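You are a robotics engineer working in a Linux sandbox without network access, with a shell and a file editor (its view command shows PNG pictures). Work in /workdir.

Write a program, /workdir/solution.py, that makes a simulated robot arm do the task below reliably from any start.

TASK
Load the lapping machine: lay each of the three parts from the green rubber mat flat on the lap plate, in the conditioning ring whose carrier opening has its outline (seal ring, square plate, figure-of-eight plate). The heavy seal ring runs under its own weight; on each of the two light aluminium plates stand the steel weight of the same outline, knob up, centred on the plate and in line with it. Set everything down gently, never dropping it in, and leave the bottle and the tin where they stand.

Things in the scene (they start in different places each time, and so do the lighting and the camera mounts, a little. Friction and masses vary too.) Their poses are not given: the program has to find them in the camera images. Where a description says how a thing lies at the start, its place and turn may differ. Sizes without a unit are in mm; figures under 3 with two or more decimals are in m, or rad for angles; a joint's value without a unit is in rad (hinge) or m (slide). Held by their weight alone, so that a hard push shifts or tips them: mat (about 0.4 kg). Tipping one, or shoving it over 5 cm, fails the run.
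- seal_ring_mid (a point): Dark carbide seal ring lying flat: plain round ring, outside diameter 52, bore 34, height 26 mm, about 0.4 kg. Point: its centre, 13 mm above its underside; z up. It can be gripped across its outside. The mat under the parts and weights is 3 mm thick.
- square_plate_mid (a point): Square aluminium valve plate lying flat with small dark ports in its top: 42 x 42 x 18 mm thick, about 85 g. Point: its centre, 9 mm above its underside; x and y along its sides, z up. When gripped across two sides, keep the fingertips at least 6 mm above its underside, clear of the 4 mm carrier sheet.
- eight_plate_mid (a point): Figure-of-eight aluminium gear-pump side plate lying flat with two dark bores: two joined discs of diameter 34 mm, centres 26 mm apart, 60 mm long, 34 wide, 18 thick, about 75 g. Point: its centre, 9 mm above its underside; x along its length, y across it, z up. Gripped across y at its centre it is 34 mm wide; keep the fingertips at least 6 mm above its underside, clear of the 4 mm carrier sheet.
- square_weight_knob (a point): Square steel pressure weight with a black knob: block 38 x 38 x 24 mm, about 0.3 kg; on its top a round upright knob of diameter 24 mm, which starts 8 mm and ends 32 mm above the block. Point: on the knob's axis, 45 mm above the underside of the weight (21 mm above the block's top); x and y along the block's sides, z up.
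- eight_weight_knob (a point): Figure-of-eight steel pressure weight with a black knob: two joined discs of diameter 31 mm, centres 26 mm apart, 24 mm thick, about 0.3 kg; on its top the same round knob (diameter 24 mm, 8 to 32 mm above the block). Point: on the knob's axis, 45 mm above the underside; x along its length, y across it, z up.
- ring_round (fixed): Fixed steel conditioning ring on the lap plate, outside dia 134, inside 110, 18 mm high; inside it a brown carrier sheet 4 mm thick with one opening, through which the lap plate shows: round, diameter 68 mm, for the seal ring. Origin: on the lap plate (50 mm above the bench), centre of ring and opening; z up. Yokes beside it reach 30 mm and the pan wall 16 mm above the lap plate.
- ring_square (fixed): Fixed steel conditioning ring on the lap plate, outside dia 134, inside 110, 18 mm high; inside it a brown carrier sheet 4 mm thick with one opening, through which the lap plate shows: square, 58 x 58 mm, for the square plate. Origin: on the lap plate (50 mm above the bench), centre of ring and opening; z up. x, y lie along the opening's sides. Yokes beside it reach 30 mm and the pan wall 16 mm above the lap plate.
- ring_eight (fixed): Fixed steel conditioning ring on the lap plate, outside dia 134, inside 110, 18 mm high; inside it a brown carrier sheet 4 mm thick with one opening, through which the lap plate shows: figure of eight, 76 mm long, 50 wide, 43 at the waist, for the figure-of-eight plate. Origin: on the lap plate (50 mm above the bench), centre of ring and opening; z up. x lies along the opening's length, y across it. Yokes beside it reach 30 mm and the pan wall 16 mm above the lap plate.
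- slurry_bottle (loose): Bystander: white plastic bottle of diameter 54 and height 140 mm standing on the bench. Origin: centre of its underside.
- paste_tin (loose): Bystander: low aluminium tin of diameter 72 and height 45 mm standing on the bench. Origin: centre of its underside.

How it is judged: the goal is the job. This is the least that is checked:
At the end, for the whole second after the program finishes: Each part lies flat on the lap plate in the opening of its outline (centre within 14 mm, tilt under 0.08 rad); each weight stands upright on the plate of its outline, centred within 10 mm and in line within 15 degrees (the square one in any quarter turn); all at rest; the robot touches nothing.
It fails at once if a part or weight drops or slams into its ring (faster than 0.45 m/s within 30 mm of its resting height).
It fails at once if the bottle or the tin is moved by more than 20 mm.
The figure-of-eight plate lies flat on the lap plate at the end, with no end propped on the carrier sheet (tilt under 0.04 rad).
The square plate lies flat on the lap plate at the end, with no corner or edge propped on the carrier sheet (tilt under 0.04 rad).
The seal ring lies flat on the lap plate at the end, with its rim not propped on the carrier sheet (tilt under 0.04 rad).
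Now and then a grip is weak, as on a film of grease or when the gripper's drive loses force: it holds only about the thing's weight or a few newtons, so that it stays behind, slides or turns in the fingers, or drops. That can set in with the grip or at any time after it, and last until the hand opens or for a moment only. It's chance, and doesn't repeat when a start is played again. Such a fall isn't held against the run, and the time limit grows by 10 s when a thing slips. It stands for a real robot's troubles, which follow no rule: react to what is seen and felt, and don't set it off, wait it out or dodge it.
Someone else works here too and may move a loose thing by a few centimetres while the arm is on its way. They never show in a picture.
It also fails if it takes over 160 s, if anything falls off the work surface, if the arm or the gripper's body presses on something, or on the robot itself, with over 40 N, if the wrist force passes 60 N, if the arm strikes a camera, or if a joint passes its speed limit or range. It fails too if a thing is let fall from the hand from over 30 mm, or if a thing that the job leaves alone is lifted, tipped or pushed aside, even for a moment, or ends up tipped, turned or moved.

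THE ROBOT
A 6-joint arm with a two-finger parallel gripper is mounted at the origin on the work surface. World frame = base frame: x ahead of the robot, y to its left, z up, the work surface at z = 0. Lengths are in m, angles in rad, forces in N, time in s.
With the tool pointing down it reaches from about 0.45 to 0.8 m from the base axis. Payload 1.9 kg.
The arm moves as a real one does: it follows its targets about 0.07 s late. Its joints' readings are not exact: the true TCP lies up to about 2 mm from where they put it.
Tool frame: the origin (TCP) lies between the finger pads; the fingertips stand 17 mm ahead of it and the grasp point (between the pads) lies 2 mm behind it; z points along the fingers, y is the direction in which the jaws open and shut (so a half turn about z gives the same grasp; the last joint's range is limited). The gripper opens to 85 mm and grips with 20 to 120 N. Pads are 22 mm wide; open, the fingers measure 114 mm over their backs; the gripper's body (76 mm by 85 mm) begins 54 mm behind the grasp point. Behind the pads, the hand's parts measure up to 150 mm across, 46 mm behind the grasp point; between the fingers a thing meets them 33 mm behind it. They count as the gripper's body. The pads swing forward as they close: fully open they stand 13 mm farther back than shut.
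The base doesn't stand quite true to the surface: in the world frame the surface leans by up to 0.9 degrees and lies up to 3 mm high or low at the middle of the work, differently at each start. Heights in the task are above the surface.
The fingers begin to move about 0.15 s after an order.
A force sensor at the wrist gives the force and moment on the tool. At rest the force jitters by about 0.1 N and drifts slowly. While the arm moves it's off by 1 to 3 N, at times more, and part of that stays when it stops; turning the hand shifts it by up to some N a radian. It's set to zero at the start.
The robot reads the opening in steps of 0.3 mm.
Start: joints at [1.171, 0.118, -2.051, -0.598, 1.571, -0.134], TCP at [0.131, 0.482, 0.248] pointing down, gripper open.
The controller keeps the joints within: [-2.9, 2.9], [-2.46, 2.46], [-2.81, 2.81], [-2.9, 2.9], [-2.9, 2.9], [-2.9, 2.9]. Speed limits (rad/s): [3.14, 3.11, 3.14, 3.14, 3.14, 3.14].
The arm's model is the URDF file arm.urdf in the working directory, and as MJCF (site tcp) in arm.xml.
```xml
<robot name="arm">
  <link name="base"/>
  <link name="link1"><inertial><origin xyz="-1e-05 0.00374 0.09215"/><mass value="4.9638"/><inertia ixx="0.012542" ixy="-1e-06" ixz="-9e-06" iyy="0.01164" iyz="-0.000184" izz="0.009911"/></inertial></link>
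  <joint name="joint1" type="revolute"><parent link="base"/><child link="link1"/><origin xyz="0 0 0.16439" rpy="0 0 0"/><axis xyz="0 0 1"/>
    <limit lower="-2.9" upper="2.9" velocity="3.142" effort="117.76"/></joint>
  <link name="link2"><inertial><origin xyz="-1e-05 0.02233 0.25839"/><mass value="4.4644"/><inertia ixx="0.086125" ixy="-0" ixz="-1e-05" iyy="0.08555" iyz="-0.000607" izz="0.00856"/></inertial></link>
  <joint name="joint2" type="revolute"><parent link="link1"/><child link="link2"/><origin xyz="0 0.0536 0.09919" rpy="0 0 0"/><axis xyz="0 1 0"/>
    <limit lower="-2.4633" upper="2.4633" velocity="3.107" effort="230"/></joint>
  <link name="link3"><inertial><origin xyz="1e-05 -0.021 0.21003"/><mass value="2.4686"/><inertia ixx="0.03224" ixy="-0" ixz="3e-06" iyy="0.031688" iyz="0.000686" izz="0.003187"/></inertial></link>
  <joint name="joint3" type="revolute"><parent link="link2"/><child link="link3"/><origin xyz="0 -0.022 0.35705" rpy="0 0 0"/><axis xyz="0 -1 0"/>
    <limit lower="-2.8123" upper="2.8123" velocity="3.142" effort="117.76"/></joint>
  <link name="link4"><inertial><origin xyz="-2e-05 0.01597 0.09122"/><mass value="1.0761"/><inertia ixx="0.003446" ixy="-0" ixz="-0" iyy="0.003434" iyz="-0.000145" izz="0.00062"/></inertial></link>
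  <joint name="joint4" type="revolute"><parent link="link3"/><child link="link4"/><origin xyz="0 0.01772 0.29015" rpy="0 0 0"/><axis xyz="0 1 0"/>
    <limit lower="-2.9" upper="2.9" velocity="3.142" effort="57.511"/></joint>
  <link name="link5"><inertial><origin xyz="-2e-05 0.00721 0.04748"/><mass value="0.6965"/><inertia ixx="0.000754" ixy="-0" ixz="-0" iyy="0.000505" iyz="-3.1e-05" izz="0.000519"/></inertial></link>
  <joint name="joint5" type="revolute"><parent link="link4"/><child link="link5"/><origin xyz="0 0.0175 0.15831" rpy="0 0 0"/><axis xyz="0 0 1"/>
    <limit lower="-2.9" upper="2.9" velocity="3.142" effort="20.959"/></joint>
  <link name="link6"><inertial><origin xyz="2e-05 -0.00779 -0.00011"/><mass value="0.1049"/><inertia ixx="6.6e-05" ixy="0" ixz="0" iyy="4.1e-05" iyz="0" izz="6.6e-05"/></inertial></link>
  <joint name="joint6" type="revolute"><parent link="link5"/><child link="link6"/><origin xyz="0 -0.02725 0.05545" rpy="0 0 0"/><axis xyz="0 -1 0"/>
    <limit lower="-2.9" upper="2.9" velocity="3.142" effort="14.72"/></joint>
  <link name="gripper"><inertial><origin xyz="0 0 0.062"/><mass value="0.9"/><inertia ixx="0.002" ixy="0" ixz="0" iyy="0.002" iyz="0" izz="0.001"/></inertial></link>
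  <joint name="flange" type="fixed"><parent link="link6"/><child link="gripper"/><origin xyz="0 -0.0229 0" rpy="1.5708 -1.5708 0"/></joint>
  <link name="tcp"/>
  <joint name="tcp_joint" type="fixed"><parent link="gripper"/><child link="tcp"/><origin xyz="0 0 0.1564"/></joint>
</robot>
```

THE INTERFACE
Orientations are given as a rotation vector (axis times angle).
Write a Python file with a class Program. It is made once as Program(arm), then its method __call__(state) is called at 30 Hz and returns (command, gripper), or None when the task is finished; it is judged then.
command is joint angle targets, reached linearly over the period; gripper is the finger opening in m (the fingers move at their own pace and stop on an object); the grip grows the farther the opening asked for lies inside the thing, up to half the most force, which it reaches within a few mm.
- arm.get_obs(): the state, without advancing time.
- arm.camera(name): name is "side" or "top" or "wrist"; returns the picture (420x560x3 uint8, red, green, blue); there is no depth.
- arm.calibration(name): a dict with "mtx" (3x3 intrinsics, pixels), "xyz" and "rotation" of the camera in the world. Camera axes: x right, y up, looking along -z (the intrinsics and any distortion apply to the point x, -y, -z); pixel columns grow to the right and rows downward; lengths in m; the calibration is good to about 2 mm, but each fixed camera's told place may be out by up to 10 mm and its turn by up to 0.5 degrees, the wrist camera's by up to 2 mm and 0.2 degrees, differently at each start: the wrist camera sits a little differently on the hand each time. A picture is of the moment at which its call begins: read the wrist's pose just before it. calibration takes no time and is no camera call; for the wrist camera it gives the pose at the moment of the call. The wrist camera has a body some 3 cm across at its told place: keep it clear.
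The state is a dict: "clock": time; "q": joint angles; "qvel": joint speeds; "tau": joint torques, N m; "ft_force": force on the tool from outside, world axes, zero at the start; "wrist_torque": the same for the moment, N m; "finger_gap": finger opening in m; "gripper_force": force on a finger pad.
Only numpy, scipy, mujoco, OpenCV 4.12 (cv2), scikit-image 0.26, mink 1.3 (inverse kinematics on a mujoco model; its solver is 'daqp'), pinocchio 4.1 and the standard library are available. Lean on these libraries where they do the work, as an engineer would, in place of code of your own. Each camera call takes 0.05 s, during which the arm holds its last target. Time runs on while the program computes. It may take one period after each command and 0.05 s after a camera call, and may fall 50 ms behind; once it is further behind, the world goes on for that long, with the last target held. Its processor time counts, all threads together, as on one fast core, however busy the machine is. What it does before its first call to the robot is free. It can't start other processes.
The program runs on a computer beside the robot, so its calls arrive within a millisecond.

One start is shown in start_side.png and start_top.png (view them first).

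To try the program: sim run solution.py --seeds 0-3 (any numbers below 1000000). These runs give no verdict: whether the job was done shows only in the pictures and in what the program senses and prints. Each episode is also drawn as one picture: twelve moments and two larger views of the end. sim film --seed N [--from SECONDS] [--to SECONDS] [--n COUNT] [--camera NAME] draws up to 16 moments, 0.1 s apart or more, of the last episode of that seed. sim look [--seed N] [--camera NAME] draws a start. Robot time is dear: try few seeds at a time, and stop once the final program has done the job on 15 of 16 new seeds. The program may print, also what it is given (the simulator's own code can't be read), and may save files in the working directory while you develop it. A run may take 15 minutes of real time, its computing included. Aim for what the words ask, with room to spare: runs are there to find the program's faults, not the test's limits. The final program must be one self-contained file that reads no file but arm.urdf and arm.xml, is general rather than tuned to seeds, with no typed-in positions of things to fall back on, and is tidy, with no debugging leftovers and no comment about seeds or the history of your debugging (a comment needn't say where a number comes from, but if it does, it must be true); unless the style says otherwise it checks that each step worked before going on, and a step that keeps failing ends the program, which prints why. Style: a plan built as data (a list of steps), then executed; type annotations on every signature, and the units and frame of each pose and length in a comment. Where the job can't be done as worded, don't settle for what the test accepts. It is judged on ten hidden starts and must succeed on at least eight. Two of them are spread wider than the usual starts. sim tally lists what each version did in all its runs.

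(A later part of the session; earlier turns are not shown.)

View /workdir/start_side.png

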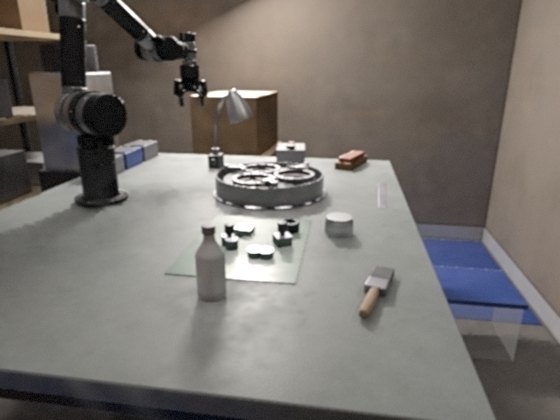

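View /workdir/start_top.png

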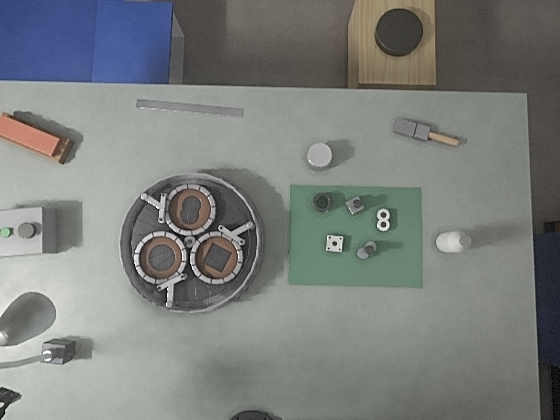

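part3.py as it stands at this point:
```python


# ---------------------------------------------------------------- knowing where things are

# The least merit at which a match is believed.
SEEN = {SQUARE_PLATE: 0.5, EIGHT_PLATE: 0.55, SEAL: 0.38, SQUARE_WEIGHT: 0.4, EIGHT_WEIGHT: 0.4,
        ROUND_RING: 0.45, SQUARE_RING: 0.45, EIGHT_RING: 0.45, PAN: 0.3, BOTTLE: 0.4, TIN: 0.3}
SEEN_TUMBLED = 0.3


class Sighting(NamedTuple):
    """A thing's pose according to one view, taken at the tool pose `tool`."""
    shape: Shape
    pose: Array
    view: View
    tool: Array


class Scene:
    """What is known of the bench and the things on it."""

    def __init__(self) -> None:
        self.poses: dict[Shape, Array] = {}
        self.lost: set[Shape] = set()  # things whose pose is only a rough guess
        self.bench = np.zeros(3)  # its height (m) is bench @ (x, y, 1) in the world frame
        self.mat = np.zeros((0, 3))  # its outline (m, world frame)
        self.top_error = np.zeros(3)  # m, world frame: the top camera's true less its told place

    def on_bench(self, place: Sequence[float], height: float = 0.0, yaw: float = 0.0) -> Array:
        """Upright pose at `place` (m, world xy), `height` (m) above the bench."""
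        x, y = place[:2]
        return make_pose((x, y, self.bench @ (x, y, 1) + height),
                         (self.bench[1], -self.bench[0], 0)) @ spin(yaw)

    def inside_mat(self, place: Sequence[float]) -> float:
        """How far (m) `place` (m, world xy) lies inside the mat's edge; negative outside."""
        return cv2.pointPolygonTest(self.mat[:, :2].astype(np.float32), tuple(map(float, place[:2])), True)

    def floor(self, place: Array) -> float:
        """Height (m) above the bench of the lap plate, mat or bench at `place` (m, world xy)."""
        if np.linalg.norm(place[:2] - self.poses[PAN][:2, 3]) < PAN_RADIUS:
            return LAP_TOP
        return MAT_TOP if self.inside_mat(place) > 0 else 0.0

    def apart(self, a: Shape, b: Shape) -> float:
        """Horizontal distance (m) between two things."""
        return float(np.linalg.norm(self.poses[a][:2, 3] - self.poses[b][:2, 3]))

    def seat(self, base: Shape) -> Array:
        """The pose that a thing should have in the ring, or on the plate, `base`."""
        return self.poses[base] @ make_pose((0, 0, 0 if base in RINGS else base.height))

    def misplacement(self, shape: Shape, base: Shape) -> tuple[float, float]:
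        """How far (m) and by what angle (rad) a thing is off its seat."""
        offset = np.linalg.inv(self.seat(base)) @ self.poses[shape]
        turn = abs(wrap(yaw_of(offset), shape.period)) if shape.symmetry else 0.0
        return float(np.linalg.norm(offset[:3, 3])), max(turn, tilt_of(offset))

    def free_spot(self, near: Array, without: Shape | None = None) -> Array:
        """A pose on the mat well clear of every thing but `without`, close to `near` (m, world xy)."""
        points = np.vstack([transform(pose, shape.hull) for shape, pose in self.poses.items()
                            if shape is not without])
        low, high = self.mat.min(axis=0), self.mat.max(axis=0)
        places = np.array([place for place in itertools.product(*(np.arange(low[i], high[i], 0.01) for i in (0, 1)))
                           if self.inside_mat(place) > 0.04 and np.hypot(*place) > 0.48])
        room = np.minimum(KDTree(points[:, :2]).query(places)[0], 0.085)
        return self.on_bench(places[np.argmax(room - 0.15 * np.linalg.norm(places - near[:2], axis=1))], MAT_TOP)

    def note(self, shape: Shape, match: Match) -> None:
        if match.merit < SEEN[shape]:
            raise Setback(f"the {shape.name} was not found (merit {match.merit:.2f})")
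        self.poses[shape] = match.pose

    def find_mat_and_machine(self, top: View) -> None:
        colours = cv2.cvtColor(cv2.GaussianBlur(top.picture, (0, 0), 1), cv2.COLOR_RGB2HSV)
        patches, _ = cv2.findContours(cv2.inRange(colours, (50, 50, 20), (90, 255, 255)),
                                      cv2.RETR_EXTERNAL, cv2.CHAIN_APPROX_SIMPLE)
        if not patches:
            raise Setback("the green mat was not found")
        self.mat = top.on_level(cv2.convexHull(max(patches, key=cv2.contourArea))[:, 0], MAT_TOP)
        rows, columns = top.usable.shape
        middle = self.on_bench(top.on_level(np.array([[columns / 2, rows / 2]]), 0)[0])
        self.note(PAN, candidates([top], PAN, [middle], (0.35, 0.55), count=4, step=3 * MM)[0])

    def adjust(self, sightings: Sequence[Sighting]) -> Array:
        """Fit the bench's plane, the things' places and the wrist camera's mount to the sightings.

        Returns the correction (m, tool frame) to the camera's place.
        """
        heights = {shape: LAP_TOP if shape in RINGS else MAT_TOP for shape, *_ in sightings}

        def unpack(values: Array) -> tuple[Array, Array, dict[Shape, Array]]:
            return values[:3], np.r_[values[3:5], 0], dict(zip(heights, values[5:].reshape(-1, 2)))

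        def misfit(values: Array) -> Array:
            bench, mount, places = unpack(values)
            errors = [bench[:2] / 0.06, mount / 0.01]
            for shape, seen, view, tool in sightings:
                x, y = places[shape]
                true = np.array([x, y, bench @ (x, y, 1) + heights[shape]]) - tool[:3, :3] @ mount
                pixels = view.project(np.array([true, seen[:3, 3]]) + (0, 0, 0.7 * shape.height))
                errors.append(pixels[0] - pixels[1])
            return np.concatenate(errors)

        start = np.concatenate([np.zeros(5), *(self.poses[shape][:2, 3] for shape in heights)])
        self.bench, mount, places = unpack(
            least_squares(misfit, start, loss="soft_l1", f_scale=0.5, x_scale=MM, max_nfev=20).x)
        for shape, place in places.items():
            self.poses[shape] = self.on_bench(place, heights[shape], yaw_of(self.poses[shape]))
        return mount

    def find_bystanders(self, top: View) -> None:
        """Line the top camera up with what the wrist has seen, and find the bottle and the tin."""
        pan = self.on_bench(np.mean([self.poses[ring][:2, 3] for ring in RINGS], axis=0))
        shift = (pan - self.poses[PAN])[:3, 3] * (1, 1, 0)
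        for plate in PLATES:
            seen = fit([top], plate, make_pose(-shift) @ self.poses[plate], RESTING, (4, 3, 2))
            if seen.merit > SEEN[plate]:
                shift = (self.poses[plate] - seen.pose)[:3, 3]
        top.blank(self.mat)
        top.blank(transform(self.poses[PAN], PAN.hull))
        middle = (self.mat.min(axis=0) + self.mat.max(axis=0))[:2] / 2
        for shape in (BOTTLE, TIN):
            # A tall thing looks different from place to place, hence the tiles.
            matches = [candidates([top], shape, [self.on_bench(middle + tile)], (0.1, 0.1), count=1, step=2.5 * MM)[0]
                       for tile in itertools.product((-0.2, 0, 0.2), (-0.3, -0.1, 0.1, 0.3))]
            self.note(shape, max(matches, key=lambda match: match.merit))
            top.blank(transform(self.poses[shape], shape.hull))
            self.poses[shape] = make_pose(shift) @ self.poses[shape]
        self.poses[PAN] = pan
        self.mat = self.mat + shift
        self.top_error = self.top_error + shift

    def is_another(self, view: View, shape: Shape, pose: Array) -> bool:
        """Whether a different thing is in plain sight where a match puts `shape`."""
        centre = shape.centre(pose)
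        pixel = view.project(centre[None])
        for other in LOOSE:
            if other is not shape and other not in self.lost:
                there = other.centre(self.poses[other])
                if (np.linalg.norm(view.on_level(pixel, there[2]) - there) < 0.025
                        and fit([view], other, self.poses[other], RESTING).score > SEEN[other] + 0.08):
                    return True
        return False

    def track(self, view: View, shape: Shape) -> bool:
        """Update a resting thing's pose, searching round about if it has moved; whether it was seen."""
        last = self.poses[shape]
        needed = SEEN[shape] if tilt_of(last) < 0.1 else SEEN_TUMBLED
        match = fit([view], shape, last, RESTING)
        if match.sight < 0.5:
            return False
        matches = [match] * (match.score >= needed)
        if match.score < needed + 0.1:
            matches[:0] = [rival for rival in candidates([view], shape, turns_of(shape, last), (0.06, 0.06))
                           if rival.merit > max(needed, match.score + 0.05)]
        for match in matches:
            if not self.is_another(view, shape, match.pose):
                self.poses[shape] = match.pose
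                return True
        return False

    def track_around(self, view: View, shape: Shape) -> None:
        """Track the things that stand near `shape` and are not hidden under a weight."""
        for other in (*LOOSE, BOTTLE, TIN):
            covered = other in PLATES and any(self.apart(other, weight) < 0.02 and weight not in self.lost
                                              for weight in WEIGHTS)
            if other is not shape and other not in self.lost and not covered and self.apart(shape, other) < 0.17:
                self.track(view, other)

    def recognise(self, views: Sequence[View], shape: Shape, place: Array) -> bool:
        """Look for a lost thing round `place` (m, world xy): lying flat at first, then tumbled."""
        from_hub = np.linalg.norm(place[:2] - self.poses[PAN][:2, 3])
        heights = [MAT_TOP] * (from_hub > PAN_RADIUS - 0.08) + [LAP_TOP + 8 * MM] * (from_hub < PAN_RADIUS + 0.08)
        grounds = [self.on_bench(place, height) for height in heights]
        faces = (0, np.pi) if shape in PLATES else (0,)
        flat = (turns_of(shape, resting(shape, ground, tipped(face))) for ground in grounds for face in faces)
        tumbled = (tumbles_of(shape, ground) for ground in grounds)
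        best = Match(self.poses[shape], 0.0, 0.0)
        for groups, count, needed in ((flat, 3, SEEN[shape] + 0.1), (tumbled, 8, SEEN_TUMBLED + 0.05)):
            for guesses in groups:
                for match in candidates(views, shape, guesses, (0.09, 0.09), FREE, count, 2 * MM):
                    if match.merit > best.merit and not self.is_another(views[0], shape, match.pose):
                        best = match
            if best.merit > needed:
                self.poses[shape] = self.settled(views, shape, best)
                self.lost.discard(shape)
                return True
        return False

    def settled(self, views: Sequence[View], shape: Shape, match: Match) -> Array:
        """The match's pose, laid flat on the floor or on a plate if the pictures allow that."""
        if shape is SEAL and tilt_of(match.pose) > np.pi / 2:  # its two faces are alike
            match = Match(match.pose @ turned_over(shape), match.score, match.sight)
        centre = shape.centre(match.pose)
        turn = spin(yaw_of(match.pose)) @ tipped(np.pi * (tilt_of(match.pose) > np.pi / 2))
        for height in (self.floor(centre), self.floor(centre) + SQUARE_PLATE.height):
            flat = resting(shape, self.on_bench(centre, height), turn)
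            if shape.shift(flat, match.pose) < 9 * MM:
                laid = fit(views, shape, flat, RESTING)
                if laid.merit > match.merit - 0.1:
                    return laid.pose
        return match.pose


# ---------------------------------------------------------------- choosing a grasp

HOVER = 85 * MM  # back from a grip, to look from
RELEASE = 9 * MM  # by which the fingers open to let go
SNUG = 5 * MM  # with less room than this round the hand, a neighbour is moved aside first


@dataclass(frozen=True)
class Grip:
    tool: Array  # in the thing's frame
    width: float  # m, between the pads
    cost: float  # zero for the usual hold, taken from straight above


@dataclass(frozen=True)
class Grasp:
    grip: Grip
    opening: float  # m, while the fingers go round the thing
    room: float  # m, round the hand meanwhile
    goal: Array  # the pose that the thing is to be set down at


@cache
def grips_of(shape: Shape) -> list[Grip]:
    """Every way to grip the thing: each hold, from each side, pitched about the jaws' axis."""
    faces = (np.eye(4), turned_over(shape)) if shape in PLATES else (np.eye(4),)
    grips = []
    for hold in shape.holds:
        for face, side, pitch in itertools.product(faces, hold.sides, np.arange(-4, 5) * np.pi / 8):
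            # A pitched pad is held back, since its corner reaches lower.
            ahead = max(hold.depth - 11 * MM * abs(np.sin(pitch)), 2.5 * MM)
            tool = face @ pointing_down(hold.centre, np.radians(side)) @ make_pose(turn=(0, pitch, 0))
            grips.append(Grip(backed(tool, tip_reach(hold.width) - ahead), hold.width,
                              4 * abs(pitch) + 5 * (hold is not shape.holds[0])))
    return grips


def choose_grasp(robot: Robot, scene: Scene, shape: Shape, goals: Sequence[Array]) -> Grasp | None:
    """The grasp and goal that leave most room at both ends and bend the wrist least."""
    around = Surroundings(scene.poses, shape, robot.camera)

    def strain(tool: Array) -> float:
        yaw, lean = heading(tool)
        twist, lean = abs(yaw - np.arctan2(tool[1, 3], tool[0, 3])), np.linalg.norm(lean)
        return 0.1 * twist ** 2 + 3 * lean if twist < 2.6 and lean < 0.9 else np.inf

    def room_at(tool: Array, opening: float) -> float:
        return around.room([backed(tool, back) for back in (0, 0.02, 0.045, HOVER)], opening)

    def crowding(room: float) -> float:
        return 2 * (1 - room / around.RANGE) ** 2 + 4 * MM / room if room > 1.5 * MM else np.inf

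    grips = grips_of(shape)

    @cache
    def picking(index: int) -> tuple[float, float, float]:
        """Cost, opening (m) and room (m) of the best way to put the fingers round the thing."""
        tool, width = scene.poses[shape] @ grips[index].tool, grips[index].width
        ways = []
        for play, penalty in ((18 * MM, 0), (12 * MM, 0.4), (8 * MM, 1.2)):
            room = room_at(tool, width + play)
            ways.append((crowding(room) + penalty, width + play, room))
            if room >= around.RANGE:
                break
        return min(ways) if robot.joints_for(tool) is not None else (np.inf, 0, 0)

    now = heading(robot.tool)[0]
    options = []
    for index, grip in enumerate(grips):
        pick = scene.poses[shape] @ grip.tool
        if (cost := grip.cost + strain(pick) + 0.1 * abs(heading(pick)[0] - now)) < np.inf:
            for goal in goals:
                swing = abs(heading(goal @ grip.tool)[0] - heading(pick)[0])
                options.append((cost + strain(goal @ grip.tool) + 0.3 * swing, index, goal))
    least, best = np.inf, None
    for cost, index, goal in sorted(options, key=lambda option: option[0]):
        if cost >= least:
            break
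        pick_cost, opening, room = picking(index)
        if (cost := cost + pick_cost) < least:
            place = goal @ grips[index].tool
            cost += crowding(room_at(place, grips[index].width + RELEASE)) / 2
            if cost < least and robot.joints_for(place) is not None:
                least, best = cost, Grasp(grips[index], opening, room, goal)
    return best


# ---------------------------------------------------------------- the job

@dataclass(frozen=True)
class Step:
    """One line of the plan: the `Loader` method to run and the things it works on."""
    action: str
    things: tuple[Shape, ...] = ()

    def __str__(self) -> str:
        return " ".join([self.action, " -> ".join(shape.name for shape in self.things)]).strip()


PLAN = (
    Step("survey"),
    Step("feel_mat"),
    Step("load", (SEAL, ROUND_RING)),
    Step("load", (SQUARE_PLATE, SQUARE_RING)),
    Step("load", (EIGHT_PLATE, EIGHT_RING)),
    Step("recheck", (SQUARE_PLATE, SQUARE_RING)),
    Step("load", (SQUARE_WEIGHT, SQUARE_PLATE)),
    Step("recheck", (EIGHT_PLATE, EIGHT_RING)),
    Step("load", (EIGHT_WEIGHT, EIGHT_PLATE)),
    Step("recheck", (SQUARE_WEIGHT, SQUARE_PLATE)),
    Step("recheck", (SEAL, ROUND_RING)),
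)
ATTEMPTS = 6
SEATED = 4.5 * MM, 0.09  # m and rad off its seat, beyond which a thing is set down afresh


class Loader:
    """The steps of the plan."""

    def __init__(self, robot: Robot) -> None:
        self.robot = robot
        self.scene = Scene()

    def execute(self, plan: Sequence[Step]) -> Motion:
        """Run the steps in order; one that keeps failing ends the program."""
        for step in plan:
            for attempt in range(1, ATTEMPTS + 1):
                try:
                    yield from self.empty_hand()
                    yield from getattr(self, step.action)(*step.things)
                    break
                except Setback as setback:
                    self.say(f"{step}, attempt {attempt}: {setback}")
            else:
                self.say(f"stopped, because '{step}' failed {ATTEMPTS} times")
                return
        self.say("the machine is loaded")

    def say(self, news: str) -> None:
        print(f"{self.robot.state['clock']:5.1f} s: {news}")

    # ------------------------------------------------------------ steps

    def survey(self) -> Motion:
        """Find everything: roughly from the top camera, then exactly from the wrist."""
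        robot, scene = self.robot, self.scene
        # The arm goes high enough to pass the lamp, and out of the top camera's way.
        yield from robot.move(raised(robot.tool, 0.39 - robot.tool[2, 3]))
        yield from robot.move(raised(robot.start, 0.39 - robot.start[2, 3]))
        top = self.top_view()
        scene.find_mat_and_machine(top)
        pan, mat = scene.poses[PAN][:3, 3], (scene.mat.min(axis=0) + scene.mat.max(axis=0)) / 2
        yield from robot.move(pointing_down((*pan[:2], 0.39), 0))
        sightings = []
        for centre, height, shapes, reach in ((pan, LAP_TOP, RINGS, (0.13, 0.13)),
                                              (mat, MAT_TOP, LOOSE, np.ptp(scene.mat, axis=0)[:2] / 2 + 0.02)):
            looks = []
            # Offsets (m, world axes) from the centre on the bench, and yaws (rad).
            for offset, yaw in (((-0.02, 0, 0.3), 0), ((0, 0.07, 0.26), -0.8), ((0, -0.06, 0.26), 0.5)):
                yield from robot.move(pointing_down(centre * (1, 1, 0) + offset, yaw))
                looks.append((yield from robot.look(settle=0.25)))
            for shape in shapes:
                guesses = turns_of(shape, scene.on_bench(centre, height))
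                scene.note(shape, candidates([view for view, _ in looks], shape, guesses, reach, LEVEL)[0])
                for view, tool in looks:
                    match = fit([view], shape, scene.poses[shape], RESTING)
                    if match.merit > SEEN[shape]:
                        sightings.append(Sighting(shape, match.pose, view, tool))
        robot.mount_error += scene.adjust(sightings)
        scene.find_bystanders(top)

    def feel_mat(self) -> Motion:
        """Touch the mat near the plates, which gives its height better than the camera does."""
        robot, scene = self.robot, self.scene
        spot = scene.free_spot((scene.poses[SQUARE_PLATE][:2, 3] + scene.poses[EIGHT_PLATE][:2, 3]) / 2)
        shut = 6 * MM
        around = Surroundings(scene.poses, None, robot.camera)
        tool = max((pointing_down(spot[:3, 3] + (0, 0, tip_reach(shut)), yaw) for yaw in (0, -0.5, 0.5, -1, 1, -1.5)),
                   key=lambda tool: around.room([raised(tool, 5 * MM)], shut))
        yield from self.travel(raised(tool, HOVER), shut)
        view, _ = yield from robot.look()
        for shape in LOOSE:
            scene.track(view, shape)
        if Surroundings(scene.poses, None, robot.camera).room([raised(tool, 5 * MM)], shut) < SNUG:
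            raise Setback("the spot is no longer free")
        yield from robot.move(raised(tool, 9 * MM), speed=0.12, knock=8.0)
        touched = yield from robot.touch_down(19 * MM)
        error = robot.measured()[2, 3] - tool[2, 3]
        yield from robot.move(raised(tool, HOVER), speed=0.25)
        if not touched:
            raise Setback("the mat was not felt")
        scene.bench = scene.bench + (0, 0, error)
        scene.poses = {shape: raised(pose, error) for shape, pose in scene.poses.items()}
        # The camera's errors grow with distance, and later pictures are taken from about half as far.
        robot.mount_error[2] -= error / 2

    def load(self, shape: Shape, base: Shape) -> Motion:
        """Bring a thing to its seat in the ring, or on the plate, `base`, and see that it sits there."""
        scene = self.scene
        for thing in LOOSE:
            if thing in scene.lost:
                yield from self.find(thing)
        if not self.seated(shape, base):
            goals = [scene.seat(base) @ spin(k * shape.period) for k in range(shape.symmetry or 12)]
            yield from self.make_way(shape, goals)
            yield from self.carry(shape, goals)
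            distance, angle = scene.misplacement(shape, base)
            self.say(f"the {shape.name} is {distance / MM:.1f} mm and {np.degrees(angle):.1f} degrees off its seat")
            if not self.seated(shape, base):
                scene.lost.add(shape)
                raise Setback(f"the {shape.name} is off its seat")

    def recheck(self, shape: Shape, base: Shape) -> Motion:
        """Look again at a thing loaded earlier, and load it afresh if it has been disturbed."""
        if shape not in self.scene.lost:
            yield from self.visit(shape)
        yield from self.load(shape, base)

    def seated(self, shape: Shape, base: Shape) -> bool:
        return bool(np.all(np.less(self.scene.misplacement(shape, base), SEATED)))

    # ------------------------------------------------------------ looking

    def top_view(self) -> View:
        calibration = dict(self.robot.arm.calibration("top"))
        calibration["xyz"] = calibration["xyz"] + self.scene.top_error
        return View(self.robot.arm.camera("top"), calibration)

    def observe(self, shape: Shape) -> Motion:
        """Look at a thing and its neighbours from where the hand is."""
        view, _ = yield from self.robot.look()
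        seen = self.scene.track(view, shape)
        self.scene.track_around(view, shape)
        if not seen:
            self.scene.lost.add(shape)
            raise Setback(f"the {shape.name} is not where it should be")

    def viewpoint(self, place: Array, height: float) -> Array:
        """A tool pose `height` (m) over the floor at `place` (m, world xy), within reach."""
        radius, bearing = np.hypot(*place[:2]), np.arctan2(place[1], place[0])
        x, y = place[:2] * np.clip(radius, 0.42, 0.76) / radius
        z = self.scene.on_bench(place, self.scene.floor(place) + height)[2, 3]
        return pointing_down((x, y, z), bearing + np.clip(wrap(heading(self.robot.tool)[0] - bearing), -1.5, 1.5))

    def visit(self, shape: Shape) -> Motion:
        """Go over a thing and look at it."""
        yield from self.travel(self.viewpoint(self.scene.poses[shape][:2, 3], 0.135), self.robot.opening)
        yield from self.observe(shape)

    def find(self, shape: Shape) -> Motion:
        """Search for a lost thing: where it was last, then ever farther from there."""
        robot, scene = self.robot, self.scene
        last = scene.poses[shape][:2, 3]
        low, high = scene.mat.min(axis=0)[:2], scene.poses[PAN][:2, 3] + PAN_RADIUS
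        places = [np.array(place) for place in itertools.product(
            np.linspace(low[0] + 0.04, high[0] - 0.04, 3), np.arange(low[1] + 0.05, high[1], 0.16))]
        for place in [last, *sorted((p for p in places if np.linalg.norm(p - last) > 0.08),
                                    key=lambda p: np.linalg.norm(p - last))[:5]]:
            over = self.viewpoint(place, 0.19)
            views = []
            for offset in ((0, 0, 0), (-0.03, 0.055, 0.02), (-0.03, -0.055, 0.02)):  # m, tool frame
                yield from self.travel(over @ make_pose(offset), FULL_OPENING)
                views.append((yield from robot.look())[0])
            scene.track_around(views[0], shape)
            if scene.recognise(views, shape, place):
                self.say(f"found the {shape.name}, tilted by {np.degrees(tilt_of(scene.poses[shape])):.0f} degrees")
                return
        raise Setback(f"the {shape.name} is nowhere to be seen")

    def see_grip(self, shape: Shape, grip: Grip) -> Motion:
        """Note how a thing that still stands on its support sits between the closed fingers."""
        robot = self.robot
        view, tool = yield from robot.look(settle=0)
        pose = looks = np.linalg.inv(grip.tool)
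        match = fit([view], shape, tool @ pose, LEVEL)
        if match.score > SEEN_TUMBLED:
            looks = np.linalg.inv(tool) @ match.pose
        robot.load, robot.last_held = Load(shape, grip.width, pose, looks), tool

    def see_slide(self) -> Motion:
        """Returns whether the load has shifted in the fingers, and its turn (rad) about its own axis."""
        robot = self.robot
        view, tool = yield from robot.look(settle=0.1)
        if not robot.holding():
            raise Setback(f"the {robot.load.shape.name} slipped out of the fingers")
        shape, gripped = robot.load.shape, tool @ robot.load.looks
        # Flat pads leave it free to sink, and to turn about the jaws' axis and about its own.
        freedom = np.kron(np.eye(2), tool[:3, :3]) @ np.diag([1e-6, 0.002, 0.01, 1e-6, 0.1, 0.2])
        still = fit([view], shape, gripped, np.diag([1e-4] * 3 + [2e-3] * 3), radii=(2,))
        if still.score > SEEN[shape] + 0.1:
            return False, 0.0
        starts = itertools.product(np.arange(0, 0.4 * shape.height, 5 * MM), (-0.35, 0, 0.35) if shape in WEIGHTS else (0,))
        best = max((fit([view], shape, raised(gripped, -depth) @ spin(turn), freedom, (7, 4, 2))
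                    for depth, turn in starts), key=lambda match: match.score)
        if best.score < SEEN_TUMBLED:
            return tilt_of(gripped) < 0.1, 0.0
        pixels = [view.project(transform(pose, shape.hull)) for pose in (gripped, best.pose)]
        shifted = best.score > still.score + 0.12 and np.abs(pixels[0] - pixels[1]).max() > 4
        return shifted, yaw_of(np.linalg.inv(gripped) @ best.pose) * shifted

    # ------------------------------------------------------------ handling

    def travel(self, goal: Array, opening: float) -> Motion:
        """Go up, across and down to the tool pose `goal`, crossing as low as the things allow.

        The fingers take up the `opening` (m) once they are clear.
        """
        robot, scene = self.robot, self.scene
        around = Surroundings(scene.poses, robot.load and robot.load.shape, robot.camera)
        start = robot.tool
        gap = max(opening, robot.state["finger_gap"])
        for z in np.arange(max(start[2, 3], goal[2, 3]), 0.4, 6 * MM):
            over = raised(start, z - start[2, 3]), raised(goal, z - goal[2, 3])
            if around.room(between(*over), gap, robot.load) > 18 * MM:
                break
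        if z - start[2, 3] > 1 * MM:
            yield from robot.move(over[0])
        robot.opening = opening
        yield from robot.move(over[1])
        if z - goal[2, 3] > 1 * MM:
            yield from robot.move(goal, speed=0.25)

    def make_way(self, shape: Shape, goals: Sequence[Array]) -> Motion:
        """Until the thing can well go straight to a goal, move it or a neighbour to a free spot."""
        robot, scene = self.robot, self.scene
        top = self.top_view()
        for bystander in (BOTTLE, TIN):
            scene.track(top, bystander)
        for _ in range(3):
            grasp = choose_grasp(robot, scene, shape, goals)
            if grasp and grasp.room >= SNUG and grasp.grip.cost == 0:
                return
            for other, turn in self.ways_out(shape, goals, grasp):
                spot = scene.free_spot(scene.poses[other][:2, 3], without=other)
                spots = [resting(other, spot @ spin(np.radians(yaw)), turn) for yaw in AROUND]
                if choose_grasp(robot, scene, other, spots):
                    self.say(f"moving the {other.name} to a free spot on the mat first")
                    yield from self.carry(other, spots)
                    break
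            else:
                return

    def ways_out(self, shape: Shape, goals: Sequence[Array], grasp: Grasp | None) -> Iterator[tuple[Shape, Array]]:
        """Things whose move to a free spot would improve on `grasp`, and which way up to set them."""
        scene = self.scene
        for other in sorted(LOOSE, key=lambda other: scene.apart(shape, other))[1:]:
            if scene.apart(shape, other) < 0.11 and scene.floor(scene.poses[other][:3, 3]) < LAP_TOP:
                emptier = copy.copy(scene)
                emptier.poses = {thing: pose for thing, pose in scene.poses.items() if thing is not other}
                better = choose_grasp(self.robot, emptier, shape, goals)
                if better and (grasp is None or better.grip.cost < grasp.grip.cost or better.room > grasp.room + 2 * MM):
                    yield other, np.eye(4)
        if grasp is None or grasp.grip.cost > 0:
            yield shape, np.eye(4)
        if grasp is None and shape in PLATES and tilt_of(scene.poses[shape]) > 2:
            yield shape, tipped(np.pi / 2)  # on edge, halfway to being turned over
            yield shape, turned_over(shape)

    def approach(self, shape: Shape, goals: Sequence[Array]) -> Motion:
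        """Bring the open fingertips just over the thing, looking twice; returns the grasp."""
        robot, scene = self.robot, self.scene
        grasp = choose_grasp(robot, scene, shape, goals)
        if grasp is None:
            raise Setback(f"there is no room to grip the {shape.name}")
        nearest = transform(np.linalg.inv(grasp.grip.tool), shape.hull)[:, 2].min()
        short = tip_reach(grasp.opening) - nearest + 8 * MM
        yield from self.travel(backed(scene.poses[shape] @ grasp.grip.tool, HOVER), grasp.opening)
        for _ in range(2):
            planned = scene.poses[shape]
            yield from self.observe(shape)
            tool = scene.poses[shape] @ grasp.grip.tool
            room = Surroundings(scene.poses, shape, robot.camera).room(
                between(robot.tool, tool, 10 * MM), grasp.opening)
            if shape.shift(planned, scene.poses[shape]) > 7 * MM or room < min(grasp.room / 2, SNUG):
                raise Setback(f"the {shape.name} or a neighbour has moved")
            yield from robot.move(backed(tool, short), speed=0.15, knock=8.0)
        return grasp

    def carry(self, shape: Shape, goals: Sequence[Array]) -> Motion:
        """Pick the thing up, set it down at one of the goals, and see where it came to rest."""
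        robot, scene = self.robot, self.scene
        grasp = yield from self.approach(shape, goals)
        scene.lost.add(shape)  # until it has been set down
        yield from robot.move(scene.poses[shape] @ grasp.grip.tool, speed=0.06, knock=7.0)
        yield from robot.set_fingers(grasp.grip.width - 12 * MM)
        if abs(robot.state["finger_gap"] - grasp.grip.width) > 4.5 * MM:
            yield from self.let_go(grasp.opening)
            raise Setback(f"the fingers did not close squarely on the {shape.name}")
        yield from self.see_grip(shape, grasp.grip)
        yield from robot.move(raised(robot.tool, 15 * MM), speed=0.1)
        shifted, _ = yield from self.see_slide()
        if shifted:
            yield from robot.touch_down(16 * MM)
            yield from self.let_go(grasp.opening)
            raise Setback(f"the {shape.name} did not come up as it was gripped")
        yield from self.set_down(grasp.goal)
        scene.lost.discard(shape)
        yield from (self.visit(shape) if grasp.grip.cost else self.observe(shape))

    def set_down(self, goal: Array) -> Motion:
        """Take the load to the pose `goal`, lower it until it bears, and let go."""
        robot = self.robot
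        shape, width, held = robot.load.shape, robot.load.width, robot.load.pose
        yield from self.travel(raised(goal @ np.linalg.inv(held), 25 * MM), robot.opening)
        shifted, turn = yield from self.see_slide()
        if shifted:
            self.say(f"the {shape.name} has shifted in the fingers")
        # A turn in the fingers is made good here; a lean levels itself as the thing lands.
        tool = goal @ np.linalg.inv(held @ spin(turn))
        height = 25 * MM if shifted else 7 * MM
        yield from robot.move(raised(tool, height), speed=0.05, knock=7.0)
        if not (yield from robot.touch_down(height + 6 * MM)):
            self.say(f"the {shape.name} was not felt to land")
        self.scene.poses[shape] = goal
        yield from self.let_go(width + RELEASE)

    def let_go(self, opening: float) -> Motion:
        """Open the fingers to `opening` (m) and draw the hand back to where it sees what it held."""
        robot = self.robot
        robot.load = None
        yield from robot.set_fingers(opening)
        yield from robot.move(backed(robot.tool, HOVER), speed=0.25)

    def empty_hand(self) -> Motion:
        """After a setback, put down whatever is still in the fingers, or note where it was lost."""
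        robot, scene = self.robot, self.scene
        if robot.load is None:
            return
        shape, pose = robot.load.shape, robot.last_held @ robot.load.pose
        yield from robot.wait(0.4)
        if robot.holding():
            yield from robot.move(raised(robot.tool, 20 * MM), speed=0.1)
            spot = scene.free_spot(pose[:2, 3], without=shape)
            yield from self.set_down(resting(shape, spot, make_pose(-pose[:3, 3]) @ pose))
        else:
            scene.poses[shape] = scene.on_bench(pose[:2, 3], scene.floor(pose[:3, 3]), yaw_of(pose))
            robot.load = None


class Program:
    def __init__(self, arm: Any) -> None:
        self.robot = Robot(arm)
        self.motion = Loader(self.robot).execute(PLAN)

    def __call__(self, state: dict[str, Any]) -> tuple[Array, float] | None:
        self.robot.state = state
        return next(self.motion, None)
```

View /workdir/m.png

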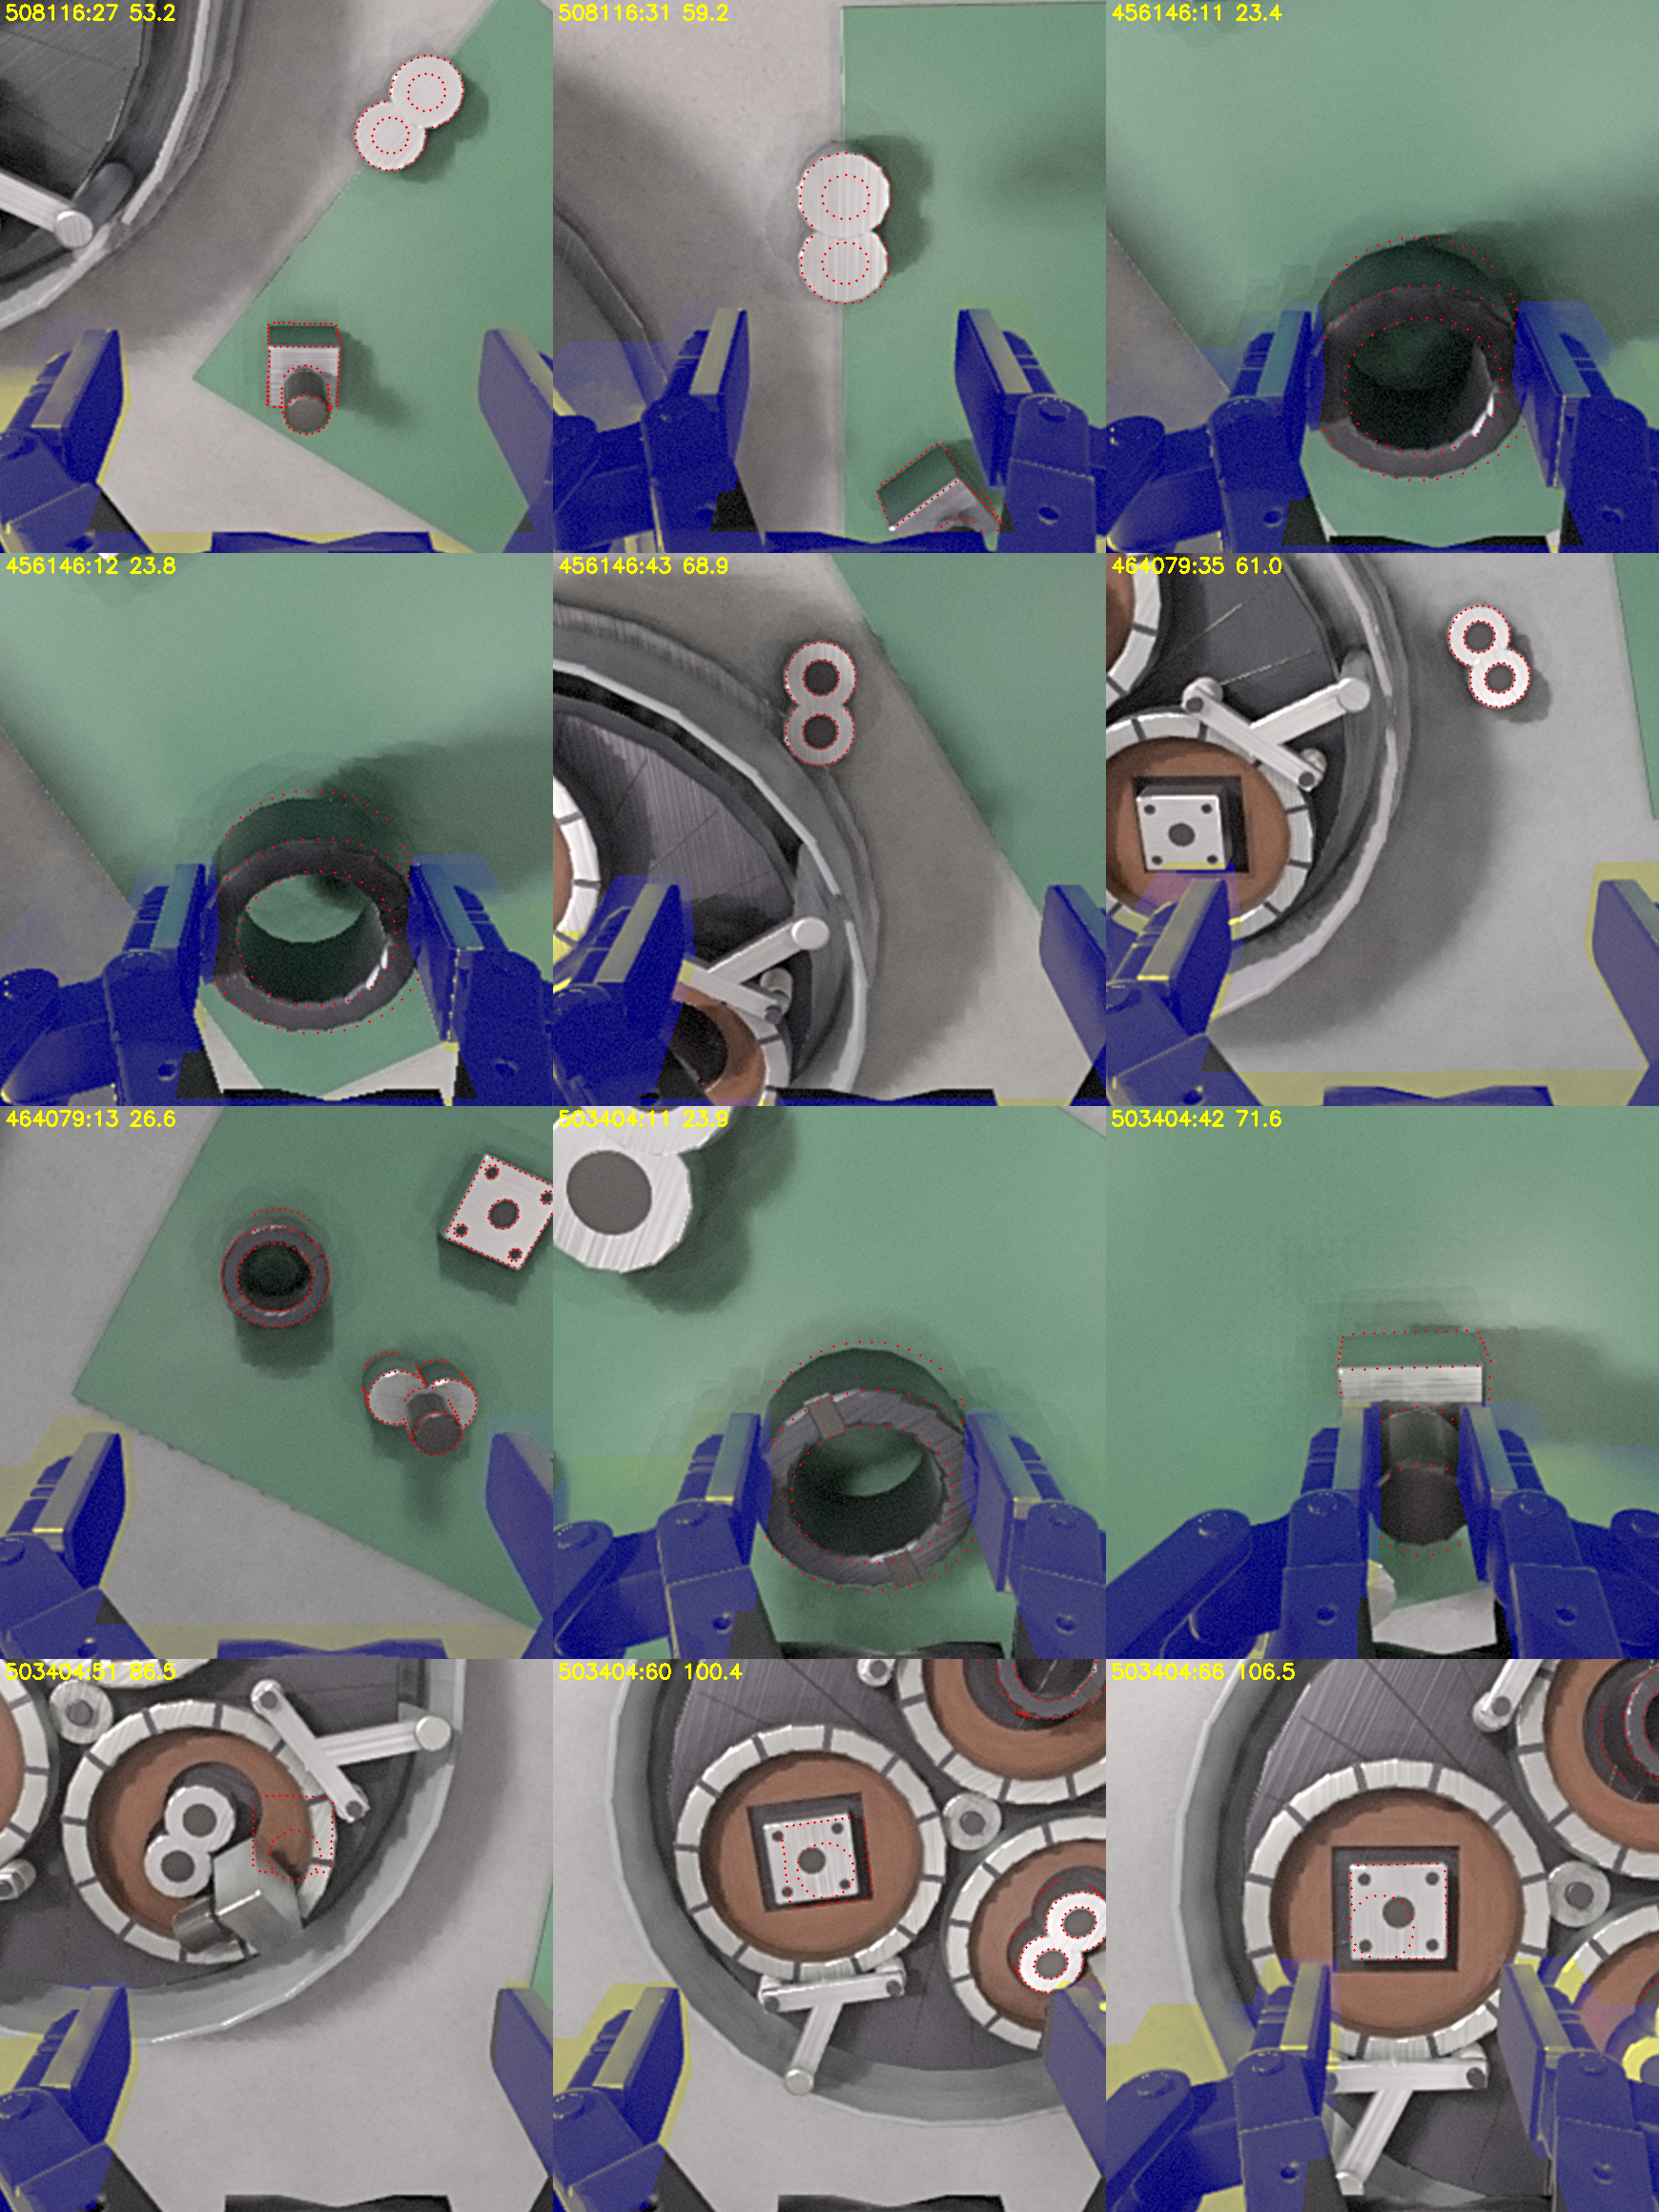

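```bash
cd /workdir; python3 - <<'E'
s=open('part3.py').read()
s=s.replace('''        heights = [MAT_TOP] * (from_hub > PAN_RADIUS - 0.08) + [LAP_TOP + 8 * MM] * (from_hub < PAN_RADIUS + 0.08)
        grounds = [self.on_bench(place, height) for height in heights]
''','''        levels = (MAT_TOP, from_hub > PAN_RADIUS - 0.08), (LAP_TOP + 8 * MM, from_hub < PAN_RADIUS + 0.08)
        grounds = [self.on_bench(place, height) for height, nearby in levels if nearby]
''').replace("[match] * (match.score >= needed)","[match] if match.score >= needed else []")
open('part3.py','w').write(s)
E
OMP_NUM_THREADS=1 python3 t9.py 508116:27 456146:43 464079:35 503404:60 464079:13 && OMP_NUM_THREADS=1 python3 t9.py 503404:51 503404:54
```

```text
508116:27 figure-of-eight plate True 0.85 [ 0.5934 -0.0821  0.0231] 2.96 4.1
  direct None 0.2
  way figure-of-eight plate 0.0 None 0.7
  way figure-of-eight plate 1.6 (np.float64(8.141592653589793), 0.01904337072163499, 0.06) 1.1
  way figure-of-eight plate 3.1 (np.float64(0.0), 0.009601907742282983, 0.034) 1.6
456146:43 figure-of-eight plate True 0.74 [ 0.5954 -0.0457 -0.0026] 0.01 1.6
  direct (np.float64(5.0), 0.007715653356132019, 0.034) 0.3
  way figure-of-eight plate 0.0 (np.float64(5.0), 0.007715653356132019, 0.034) 1.0
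464079:35 figure-of-eight plate True 0.87 [ 0.5325 -0.0052  0.0202] 3.14 1.6
  direct None 0.2
  way figure-of-eight plate 0.0 None 0.7
  way figure-of-eight plate 1.6 (np.float64(8.141592653589793), 0.025, 0.06) 1.2
  way figure-of-eight plate 3.1 (np.float64(5.0), 0.012456645989726975, 0.06) 1.8
503404:60 square weight False 0.36 [0.5781 0.2555 0.0709] 0.22 3.6
464079:13 seal ring True 0.53 [ 0.5229 -0.1448  0.0056] 0.0 0.4
  direct (np.float64(0.0), 0.025, 0.052000000000000005) 0.7
503404:51 square weight False 0.08 [0.549  0.0805 0.0507] 0.0 8.3
503404:54 square weight False 0.07 [0.549  0.0805 0.0507] 0.0 6.9
```

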